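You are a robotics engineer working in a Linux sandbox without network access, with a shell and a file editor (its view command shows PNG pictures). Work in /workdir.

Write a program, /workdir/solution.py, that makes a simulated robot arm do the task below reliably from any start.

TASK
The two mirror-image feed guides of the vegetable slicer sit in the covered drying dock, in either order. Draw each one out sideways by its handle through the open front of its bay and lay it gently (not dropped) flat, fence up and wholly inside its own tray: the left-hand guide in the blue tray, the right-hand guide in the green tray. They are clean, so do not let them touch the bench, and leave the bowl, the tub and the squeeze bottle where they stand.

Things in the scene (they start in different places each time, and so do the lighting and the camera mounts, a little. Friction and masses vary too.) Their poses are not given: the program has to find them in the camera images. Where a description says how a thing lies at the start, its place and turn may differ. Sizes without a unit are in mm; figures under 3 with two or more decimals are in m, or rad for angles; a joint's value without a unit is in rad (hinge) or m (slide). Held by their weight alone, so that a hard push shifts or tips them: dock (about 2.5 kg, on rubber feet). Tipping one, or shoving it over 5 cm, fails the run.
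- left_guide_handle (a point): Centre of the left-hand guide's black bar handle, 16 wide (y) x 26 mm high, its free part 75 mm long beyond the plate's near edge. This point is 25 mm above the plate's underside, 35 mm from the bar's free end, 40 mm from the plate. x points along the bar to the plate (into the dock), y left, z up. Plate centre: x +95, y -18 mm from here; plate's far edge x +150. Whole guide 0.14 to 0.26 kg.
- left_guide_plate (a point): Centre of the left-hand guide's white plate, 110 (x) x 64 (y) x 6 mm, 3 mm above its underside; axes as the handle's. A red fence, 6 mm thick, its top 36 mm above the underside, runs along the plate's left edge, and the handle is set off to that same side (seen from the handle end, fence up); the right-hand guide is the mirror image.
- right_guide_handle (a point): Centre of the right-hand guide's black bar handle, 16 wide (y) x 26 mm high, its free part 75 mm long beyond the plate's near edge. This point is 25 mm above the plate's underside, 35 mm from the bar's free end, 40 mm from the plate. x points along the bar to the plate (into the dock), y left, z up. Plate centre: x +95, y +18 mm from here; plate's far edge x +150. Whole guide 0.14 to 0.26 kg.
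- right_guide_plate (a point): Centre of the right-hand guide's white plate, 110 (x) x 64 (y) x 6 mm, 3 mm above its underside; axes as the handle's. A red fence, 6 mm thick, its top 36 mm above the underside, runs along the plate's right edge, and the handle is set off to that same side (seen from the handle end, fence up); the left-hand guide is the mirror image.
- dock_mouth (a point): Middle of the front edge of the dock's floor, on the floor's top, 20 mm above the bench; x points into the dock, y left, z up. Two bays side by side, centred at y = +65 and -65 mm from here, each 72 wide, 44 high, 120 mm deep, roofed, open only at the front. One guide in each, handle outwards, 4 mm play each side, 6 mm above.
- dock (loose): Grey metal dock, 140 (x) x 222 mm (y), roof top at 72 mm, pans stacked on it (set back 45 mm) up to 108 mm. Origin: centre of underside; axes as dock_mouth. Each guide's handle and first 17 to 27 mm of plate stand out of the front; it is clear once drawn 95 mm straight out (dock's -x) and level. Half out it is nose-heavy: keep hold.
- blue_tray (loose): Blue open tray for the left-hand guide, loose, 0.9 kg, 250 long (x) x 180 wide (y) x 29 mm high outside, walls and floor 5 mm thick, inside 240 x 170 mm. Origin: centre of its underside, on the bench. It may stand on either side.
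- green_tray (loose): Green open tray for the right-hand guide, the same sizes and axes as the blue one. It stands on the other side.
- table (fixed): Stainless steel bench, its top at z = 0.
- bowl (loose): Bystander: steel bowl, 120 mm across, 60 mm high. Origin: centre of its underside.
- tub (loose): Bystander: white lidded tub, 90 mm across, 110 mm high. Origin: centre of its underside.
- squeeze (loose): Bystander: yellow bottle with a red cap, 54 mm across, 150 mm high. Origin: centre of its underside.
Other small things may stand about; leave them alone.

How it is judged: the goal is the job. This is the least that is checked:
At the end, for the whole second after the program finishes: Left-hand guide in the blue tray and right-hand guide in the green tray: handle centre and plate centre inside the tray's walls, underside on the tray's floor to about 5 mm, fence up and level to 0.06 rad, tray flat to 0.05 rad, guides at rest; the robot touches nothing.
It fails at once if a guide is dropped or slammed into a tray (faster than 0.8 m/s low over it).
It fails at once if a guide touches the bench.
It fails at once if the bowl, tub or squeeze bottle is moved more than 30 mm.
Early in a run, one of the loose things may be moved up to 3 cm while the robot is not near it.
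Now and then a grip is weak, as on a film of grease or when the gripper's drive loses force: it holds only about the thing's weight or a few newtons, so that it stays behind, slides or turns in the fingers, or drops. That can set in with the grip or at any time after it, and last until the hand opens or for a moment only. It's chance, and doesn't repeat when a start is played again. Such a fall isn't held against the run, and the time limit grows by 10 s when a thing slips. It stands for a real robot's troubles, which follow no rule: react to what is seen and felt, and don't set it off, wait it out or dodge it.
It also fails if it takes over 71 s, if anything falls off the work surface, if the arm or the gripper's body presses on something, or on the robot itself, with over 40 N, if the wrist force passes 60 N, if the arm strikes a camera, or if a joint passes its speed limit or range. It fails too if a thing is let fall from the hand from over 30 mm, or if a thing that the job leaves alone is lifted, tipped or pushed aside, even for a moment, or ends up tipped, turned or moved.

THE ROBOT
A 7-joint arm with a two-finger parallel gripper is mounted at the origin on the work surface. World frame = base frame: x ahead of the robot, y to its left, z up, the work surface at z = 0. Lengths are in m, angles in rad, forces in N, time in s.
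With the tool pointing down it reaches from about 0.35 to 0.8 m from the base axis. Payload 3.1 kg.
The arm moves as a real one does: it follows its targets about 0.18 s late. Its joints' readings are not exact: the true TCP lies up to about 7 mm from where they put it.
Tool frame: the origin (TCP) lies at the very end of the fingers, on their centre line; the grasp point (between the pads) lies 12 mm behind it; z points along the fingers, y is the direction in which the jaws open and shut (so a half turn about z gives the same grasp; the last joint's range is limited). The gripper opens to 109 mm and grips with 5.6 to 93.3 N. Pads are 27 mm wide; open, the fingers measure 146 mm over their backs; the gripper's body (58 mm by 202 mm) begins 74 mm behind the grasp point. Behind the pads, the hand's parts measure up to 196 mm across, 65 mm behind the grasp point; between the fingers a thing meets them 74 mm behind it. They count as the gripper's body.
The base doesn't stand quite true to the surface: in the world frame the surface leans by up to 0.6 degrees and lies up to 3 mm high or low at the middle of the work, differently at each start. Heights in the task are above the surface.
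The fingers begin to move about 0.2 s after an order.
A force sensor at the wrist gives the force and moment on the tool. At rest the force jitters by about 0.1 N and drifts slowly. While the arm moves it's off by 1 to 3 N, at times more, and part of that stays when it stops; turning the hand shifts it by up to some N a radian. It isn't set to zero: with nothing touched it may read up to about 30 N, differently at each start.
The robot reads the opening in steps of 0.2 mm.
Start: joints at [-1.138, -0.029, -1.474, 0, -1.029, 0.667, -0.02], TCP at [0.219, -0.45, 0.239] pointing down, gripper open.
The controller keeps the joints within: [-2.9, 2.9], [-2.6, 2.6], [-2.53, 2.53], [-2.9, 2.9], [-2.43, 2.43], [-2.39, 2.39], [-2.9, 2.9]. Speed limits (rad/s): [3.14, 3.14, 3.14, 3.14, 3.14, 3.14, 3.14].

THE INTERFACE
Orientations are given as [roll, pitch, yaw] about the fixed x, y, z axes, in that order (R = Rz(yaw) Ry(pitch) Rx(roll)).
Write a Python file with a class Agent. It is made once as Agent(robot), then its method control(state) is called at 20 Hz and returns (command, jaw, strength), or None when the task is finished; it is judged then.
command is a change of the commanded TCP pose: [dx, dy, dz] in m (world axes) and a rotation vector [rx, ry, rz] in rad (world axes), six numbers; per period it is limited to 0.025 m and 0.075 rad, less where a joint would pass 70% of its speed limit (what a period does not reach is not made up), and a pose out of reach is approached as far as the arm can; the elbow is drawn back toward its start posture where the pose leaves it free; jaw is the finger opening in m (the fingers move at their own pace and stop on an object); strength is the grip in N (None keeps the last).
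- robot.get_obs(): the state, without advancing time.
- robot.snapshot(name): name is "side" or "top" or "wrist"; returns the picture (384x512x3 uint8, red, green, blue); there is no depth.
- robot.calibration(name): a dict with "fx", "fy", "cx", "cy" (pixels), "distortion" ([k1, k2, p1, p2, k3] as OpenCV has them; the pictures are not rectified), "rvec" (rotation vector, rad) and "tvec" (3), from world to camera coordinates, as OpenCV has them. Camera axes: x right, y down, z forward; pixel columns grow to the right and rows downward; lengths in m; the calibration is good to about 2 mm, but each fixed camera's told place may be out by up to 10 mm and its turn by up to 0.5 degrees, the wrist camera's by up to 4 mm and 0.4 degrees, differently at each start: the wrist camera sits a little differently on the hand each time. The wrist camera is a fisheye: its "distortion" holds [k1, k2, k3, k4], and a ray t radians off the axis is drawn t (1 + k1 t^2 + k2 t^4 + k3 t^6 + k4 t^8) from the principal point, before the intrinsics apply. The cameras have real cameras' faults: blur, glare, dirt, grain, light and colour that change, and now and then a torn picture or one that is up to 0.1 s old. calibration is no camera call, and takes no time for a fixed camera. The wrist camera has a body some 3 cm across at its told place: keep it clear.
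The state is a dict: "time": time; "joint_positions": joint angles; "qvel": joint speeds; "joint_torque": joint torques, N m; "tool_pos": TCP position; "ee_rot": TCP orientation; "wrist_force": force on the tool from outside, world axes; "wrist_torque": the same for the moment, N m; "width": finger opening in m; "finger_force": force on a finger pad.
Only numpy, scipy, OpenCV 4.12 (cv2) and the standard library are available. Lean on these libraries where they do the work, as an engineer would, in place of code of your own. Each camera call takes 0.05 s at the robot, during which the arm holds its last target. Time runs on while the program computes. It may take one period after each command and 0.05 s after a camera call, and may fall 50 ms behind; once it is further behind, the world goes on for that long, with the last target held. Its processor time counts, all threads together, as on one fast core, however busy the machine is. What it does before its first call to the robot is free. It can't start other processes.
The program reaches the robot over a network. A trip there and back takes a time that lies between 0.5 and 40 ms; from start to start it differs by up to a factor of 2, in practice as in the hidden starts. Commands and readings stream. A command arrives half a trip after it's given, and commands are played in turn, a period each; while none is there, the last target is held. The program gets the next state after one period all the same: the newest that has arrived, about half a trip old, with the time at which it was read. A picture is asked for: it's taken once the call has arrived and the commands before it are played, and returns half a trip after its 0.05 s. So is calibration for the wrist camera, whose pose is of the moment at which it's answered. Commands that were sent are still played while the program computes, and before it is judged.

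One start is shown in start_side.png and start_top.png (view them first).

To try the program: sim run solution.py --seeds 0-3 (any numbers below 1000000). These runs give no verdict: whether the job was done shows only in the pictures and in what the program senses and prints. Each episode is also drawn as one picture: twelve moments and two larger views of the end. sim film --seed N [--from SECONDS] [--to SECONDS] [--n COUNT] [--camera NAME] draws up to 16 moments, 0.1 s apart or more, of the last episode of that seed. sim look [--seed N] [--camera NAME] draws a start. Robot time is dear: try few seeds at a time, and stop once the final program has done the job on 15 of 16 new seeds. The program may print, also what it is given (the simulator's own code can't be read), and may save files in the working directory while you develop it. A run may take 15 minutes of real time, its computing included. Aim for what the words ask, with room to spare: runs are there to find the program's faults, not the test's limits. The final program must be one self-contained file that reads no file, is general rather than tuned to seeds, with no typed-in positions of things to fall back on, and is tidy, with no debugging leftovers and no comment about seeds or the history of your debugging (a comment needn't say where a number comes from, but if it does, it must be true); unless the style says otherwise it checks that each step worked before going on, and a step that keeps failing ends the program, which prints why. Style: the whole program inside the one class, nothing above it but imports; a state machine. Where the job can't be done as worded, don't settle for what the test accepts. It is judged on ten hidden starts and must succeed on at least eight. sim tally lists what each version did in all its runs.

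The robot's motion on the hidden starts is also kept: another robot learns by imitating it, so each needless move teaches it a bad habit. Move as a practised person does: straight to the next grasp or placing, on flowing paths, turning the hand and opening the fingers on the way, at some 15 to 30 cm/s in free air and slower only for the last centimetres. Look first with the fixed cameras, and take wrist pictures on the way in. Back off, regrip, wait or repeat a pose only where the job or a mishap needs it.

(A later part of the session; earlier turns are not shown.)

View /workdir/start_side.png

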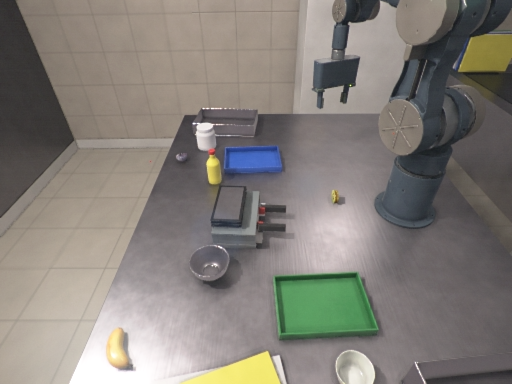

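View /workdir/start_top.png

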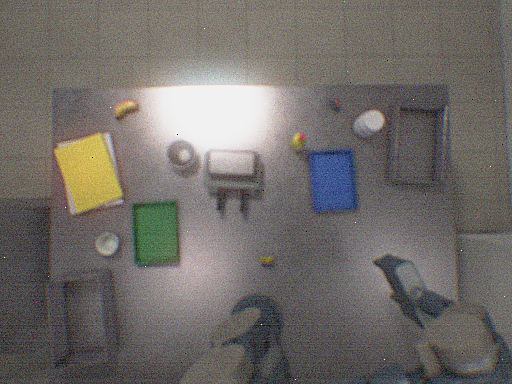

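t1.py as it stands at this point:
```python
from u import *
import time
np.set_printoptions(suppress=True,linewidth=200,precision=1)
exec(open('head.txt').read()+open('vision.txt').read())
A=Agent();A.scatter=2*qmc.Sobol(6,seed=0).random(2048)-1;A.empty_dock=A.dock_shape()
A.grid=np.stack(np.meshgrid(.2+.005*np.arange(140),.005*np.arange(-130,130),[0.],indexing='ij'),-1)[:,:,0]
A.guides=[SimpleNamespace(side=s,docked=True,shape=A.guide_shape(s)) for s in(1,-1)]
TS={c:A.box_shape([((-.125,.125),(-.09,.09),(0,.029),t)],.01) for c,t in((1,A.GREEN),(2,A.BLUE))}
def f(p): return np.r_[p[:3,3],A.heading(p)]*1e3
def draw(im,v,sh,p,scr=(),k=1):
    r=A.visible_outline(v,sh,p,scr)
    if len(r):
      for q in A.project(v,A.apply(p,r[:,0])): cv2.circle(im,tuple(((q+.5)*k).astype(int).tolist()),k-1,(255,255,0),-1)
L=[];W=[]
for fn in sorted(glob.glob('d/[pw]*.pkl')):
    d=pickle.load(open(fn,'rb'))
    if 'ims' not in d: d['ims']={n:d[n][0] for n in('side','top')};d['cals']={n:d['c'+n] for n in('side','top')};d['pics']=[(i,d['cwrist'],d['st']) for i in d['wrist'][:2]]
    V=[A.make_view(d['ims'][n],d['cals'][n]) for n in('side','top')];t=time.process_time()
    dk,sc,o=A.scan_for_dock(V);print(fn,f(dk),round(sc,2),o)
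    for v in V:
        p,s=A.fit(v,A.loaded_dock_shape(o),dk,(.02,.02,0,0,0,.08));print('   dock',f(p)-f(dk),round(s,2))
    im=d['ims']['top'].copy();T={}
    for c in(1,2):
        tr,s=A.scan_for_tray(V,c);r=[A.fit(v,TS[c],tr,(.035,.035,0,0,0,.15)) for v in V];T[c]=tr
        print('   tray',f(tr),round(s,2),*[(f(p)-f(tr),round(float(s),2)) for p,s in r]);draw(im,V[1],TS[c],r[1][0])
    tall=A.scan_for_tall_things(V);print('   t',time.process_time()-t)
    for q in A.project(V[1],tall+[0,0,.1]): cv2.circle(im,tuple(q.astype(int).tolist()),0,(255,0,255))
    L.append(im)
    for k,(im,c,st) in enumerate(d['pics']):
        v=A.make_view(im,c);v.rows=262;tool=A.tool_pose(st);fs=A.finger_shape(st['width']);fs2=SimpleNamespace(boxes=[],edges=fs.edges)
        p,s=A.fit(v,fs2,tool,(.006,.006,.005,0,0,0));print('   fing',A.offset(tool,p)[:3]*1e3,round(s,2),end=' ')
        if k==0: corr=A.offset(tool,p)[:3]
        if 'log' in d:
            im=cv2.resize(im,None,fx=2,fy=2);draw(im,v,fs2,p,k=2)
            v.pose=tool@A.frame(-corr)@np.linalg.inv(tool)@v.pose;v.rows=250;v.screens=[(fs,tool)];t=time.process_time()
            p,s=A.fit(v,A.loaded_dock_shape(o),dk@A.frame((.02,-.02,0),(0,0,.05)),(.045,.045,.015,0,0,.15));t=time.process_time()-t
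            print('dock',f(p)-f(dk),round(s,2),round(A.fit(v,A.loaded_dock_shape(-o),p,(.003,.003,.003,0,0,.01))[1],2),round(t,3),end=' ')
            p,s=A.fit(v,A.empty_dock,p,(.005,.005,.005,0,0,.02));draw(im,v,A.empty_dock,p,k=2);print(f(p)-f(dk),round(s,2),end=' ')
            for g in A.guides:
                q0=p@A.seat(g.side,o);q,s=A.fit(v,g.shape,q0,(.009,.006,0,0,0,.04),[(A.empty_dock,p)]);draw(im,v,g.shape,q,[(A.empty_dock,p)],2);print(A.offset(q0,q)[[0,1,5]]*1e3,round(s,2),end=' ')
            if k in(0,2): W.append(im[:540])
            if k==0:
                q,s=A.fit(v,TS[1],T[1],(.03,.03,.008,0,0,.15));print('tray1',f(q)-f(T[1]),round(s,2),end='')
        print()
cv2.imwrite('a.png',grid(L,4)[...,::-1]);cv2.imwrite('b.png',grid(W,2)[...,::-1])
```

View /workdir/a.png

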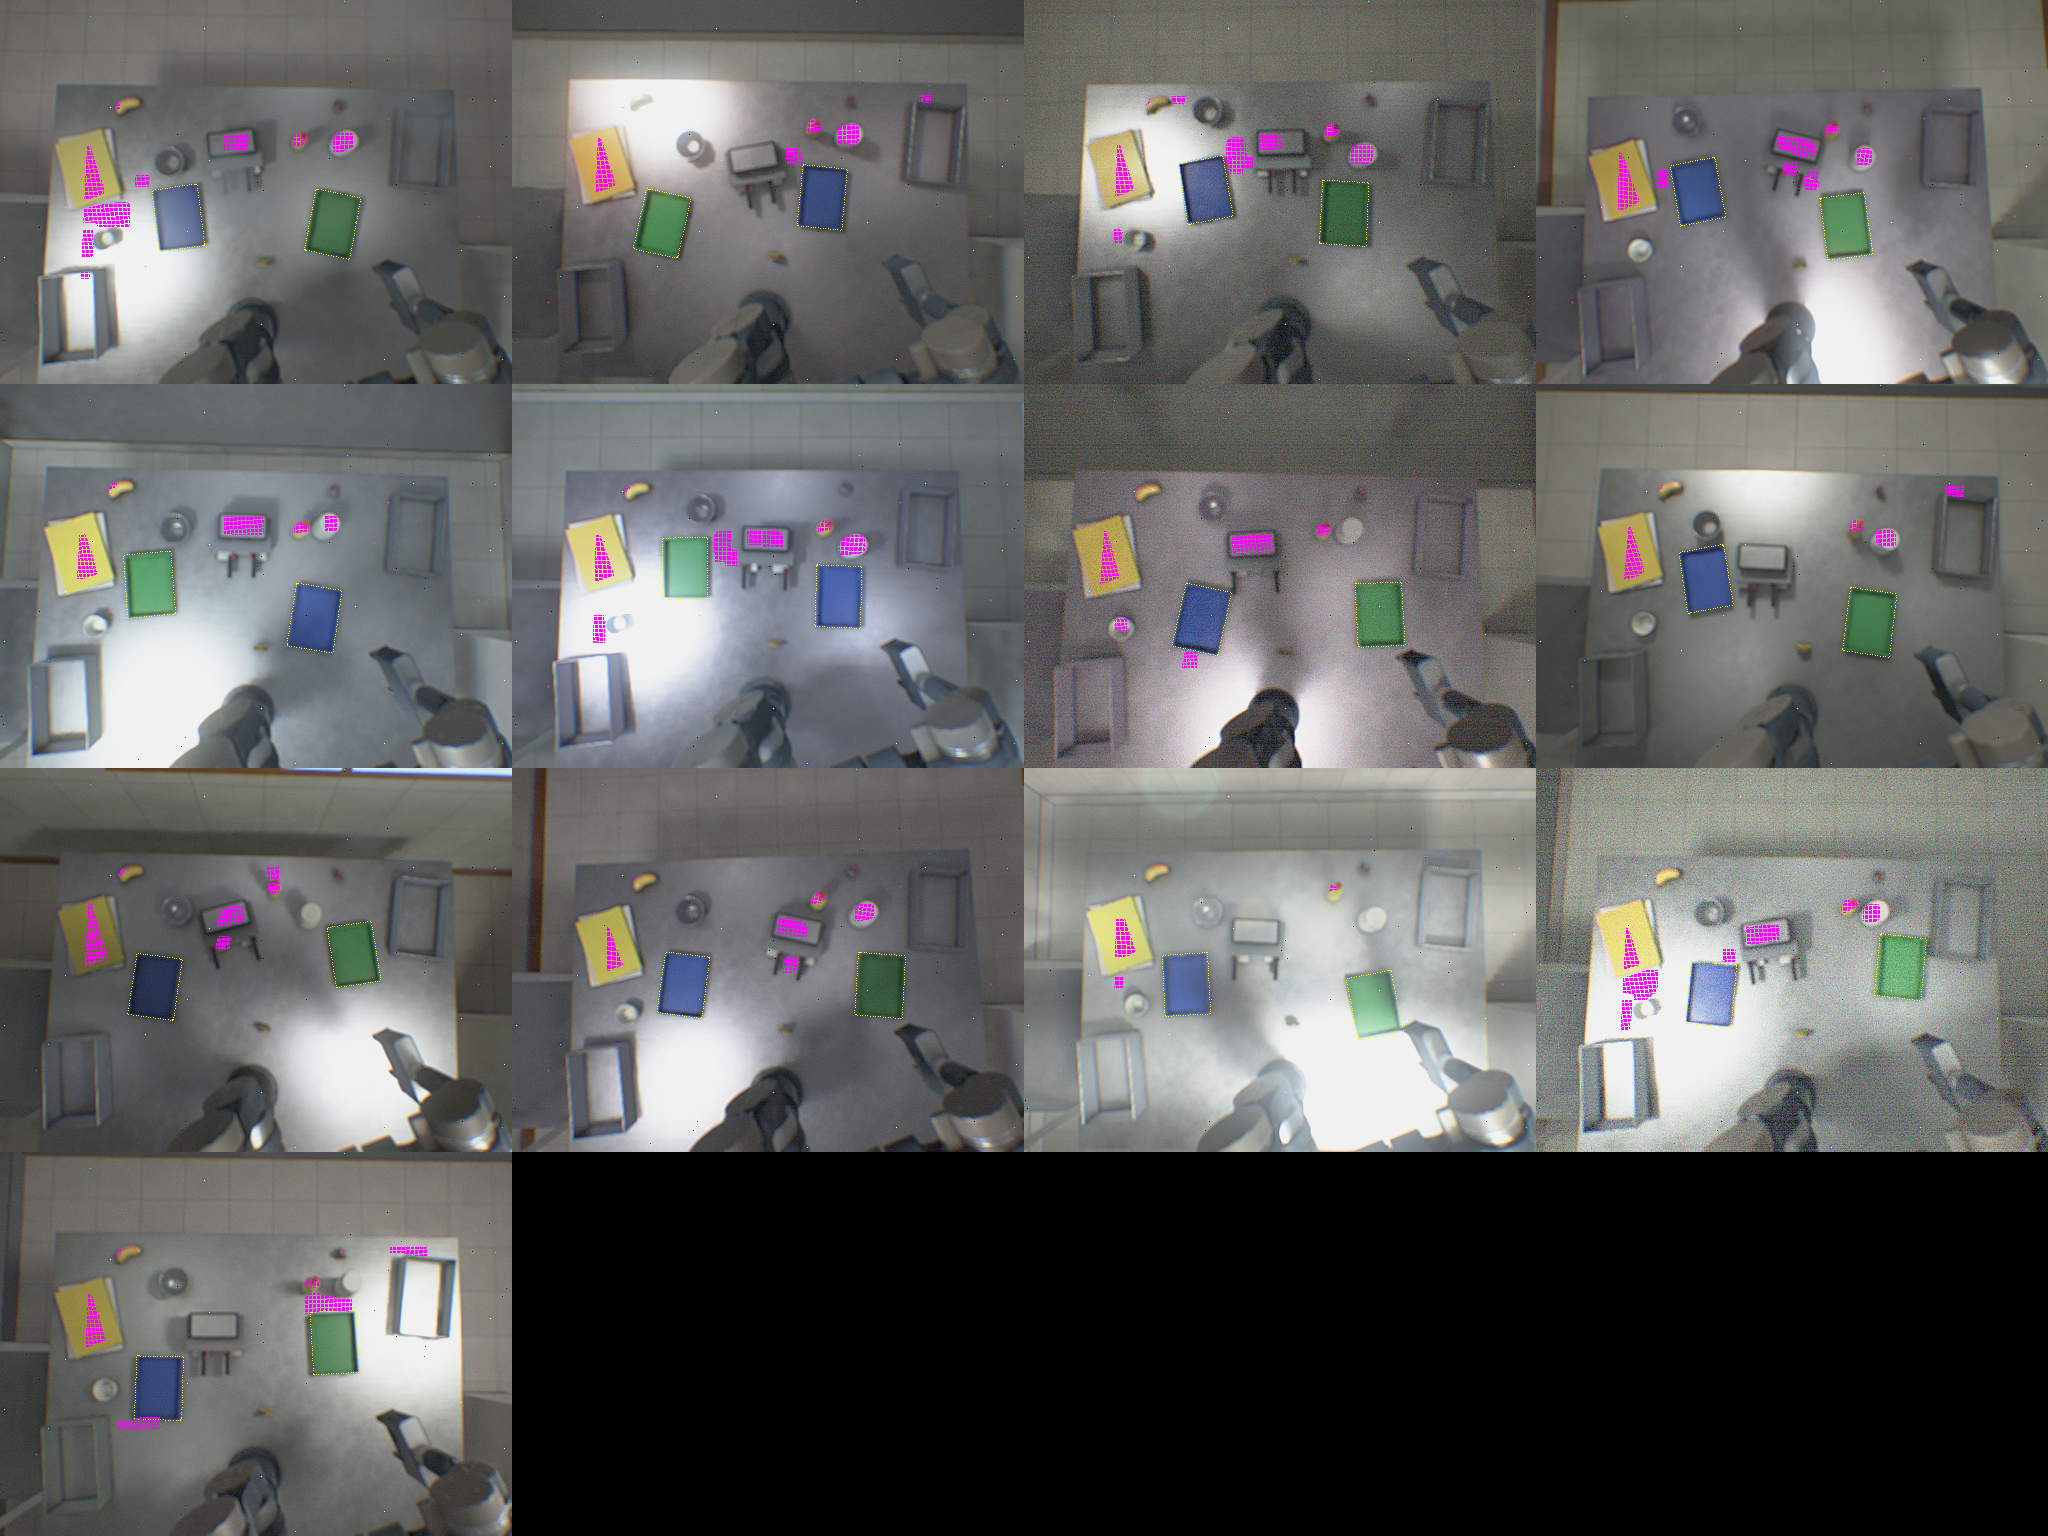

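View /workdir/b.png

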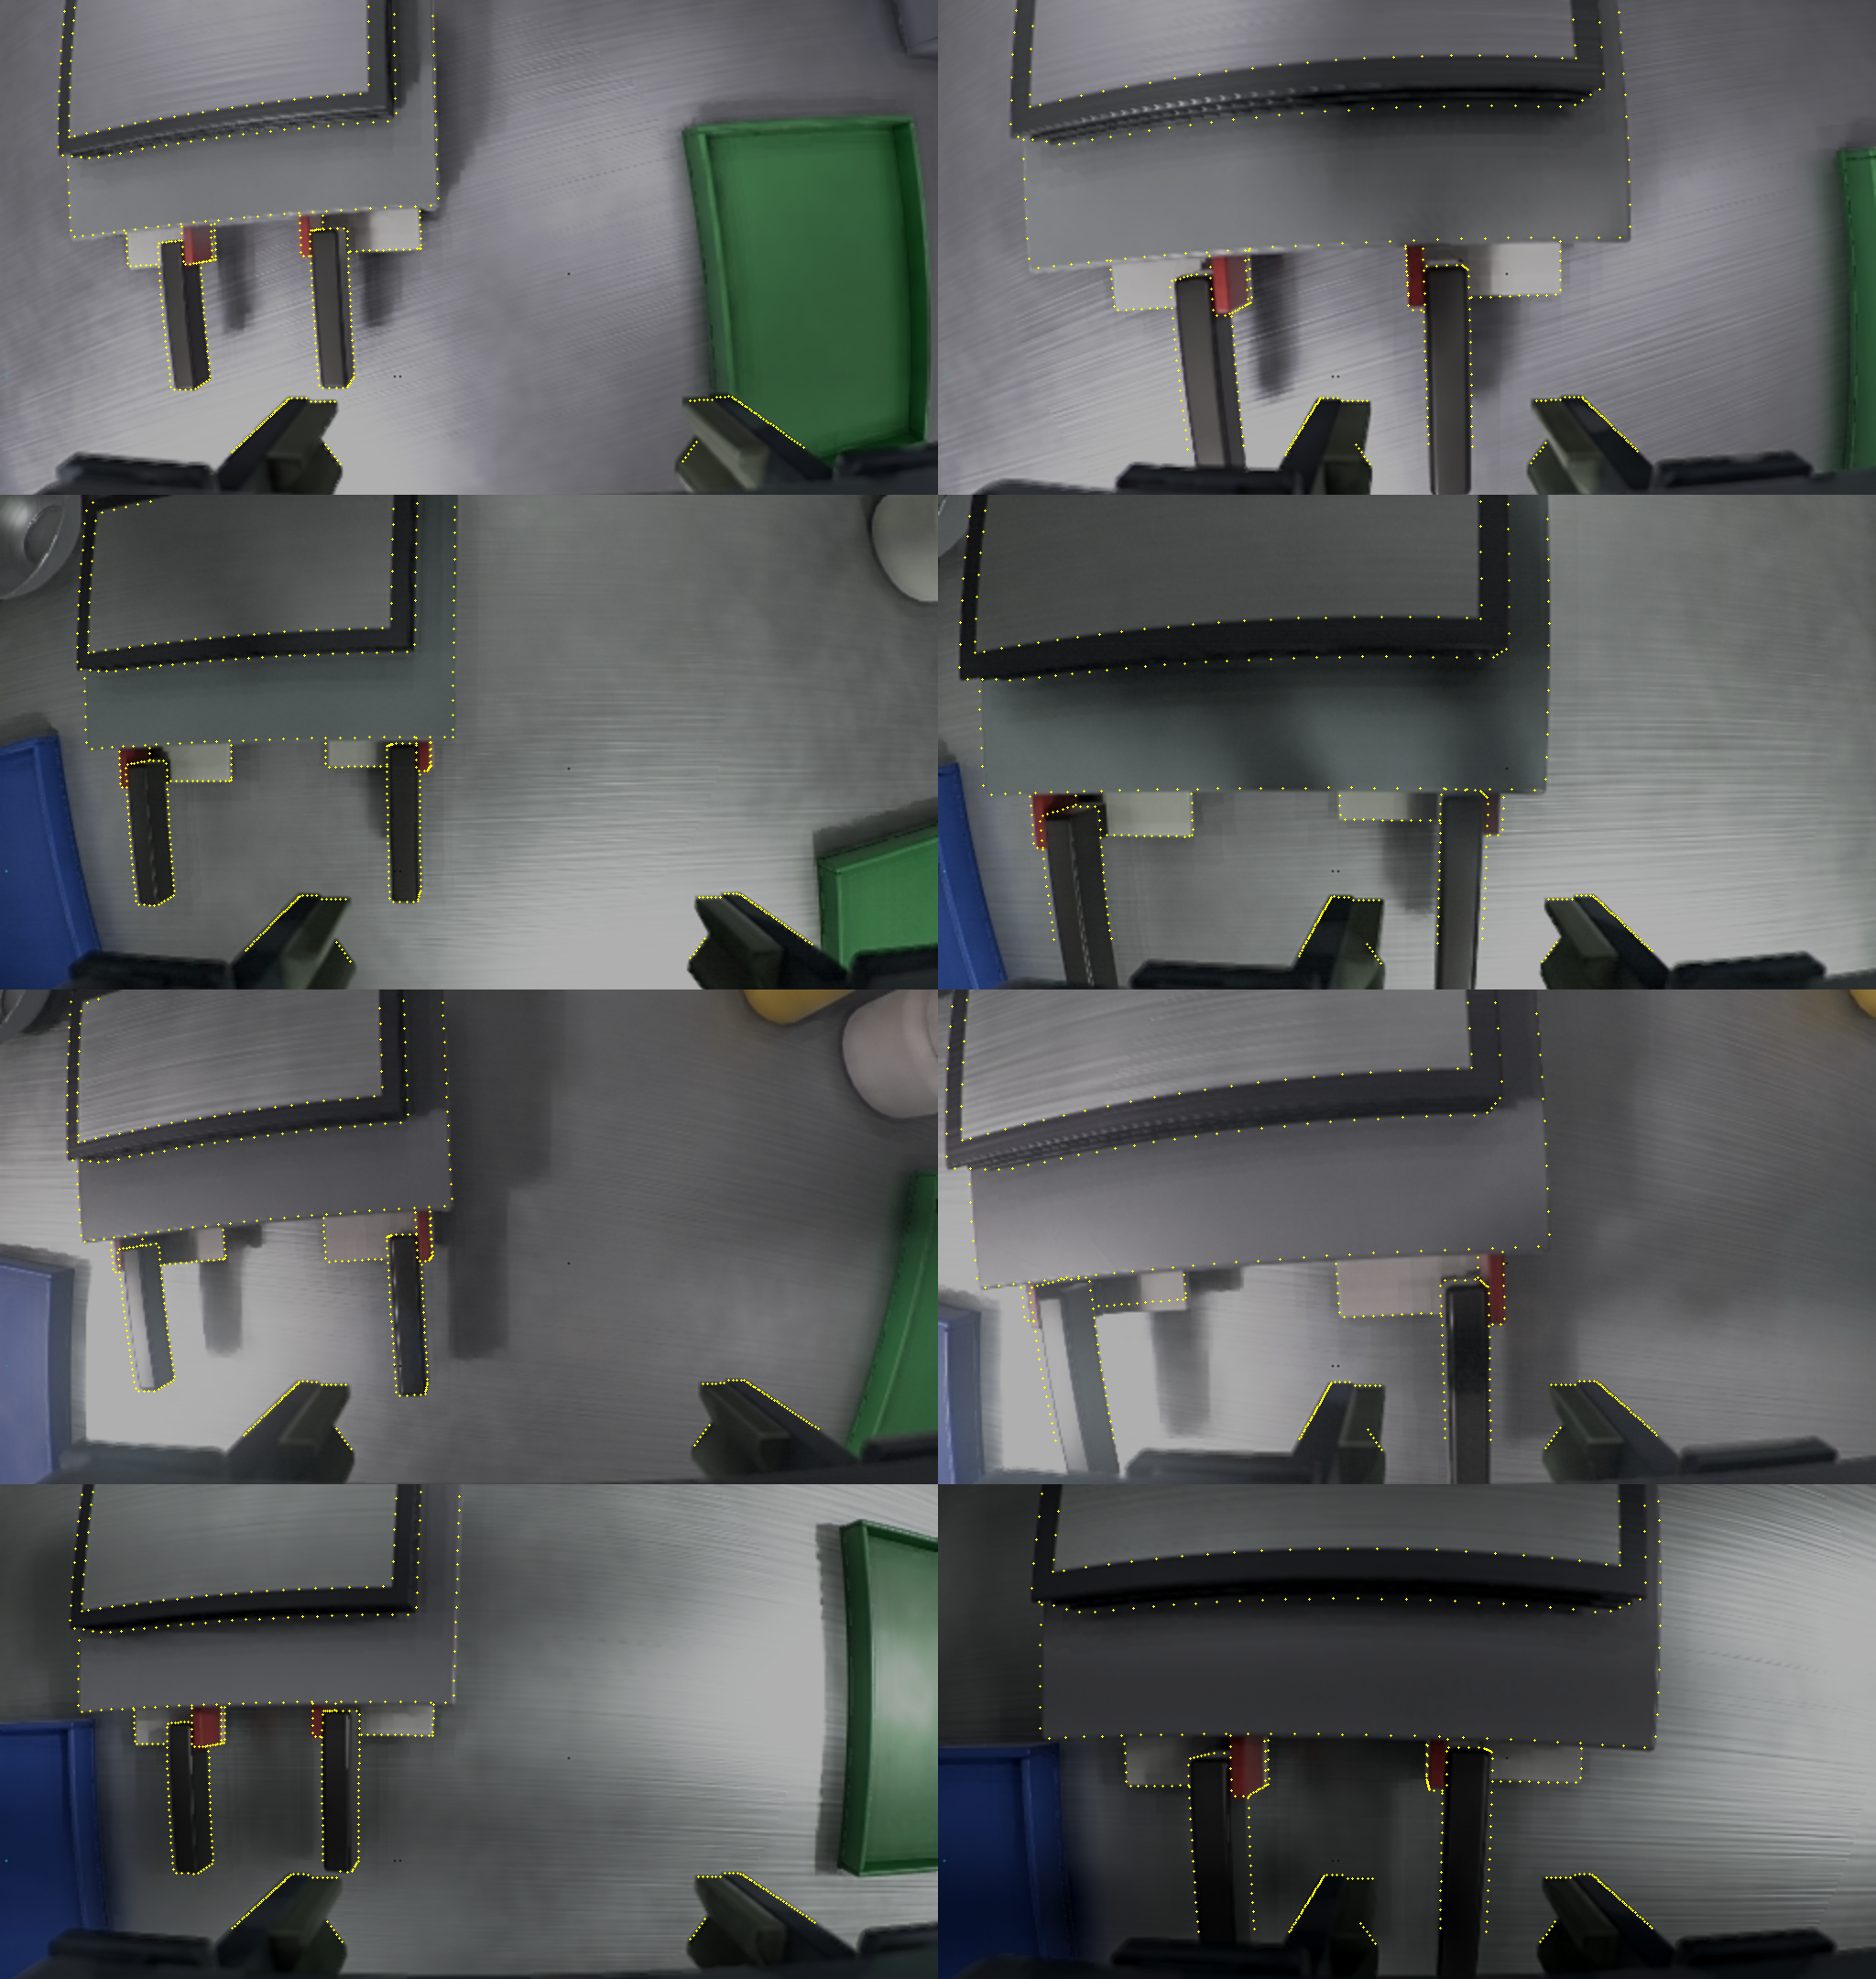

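```bash
cd /workdir; python3 - <<'E'
s=open('vision.txt').read()
s=s[:s.index('    def scan_for_tall_things')]+'''    def scan_for_tub(self, views):
        """The place where a lid-sized disc is lighter than its surroundings on most sides."""
        merit = 0
        for view in views:
            grey = cv2.blur(self.plan_view(view, 0.108).min(axis=2), (3, 3))
            for angle in np.linspace(0, 2 * np.pi, 16, endpoint=False):
                ray = np.array([np.cos(angle), np.sin(angle)]) / self.CELL
                inner, outer = (np.roll(grey, np.rint(r * ray).astype(int), (0, 1)) for r in (0.028, 0.060))
                merit = merit + np.tanh((np.minimum(inner, grey) - outer) / 0.2)
        return self.grid.reshape(-1, 3)[merit.argmax()]

    def scan_for_bottle(self, views):
        """The place with a red cap over a yellow body."""
        merit = 1
        for view in views:
            body = self.plan_view(view, 0.08)
            yellow = (body[..., :2].min(axis=2) - body[..., 2]).clip(0, 0.4)
            red = self.purity(self.plan_view(view, 0.14), 0)
            merit = merit * cv2.blur(yellow + 0.02, (7, 7)) * cv2.blur(red ** 2 + 0.002, (7, 7))
        return self.grid.reshape(-1, 3)[(merit - 3 * cv2.blur(merit, (25, 25))).argmax()]
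'''
s=s.replace("(-0.0125, 0.015, 0)","(-0.0125, 0.0157, 0)").replace("0.0175, -0.045","0.0185, -0.045")
open('vision.txt','w').write(s)
t=open('t1.py').read().replace("A.scan_for_tall_things(V)","np.array([A.scan_for_tub(V),A.scan_for_bottle(V)])").replace(",0,(255,0,255))",",12,(255,0,255))")
open('t1.py','w').write(t)
E
OMP_NUM_THREADS=1 OPENBLAS_NUM_THREADS=1 python3 t1.py | grep fing | cut -c1-32 | paste - - - -
```

View /workdir/a.png

```text
   fing [ 1.7 -1.9 -0.6] 0.66 	   fing [ 1.7 -1.9 -0.7] 0.66 	   fing [-0.7 -0.6 -1.8] 0.79 	   fing [-0.7 -0.6 -1.8] 0.79 
   fing [ 2.1 -0.9  0.2] 0.71 	   fing [ 2.1 -0.9  0.2] 0.71 	   fing [-1.5 -0.7  2.3] 0.82 	   fing [-1.5 -0.7  2.3] 0.82 
   fing [ 0.9  2.1 -1. ] 0.77 	   fing [ 0.9  2.1 -1. ] 0.78 	   fing [-3.5 -1.2  0.9] 0.78 	   fing [-3.5 -1.2  0.9] 0.78 
   fing [-0.3 -1.7 -3.6] 0.77 	   fing [-0.3 -1.7 -3.6] 0.77 	   fing [-0.6  0.3 -1.3] 0.76 	   fing [-0.6  0.3 -1.3] 0.76 
   fing [ 0.4  1.2 -0.9] 0.79 	   fing [ 0.4  1.2 -0.9] 0.79 	   fing [1.5 1.6 1.3] 0.73 dock 	   fing [1.6 1.9 1.8] 0.8 dock [
   fing [1.6 1.9 1.8] 0.81 dock 	   fing [1.8 2.1 1.7] 0.78 dock 	   fing [ 2.4 -1.6  0.5] 0.81 do	   fing [ 2.6 -1.5  0.8] 0.8 doc
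   fing [ 2.6 -1.6  0.8] 0.81 do	   fing [ 2.6 -1.7  0.7] 0.77 do	   fing [-0.9 -2.2 -1.3] 0.8 doc	   fing [-0.9 -2.1 -1.1] 0.78 do
   fing [-0.8 -2.1 -0.7] 0.76 do	   fing [-0.7 -2.  -0.8] 0.74 do	   fing [-2.   0.1 -3. ] 0.82 do	   fing [-1.9 -0.  -2.5] 0.78 do
   fing [-1.8  0.  -2.1] 0.77 do	   fing [-1.7 -0.  -1.6] 0.74 do
```

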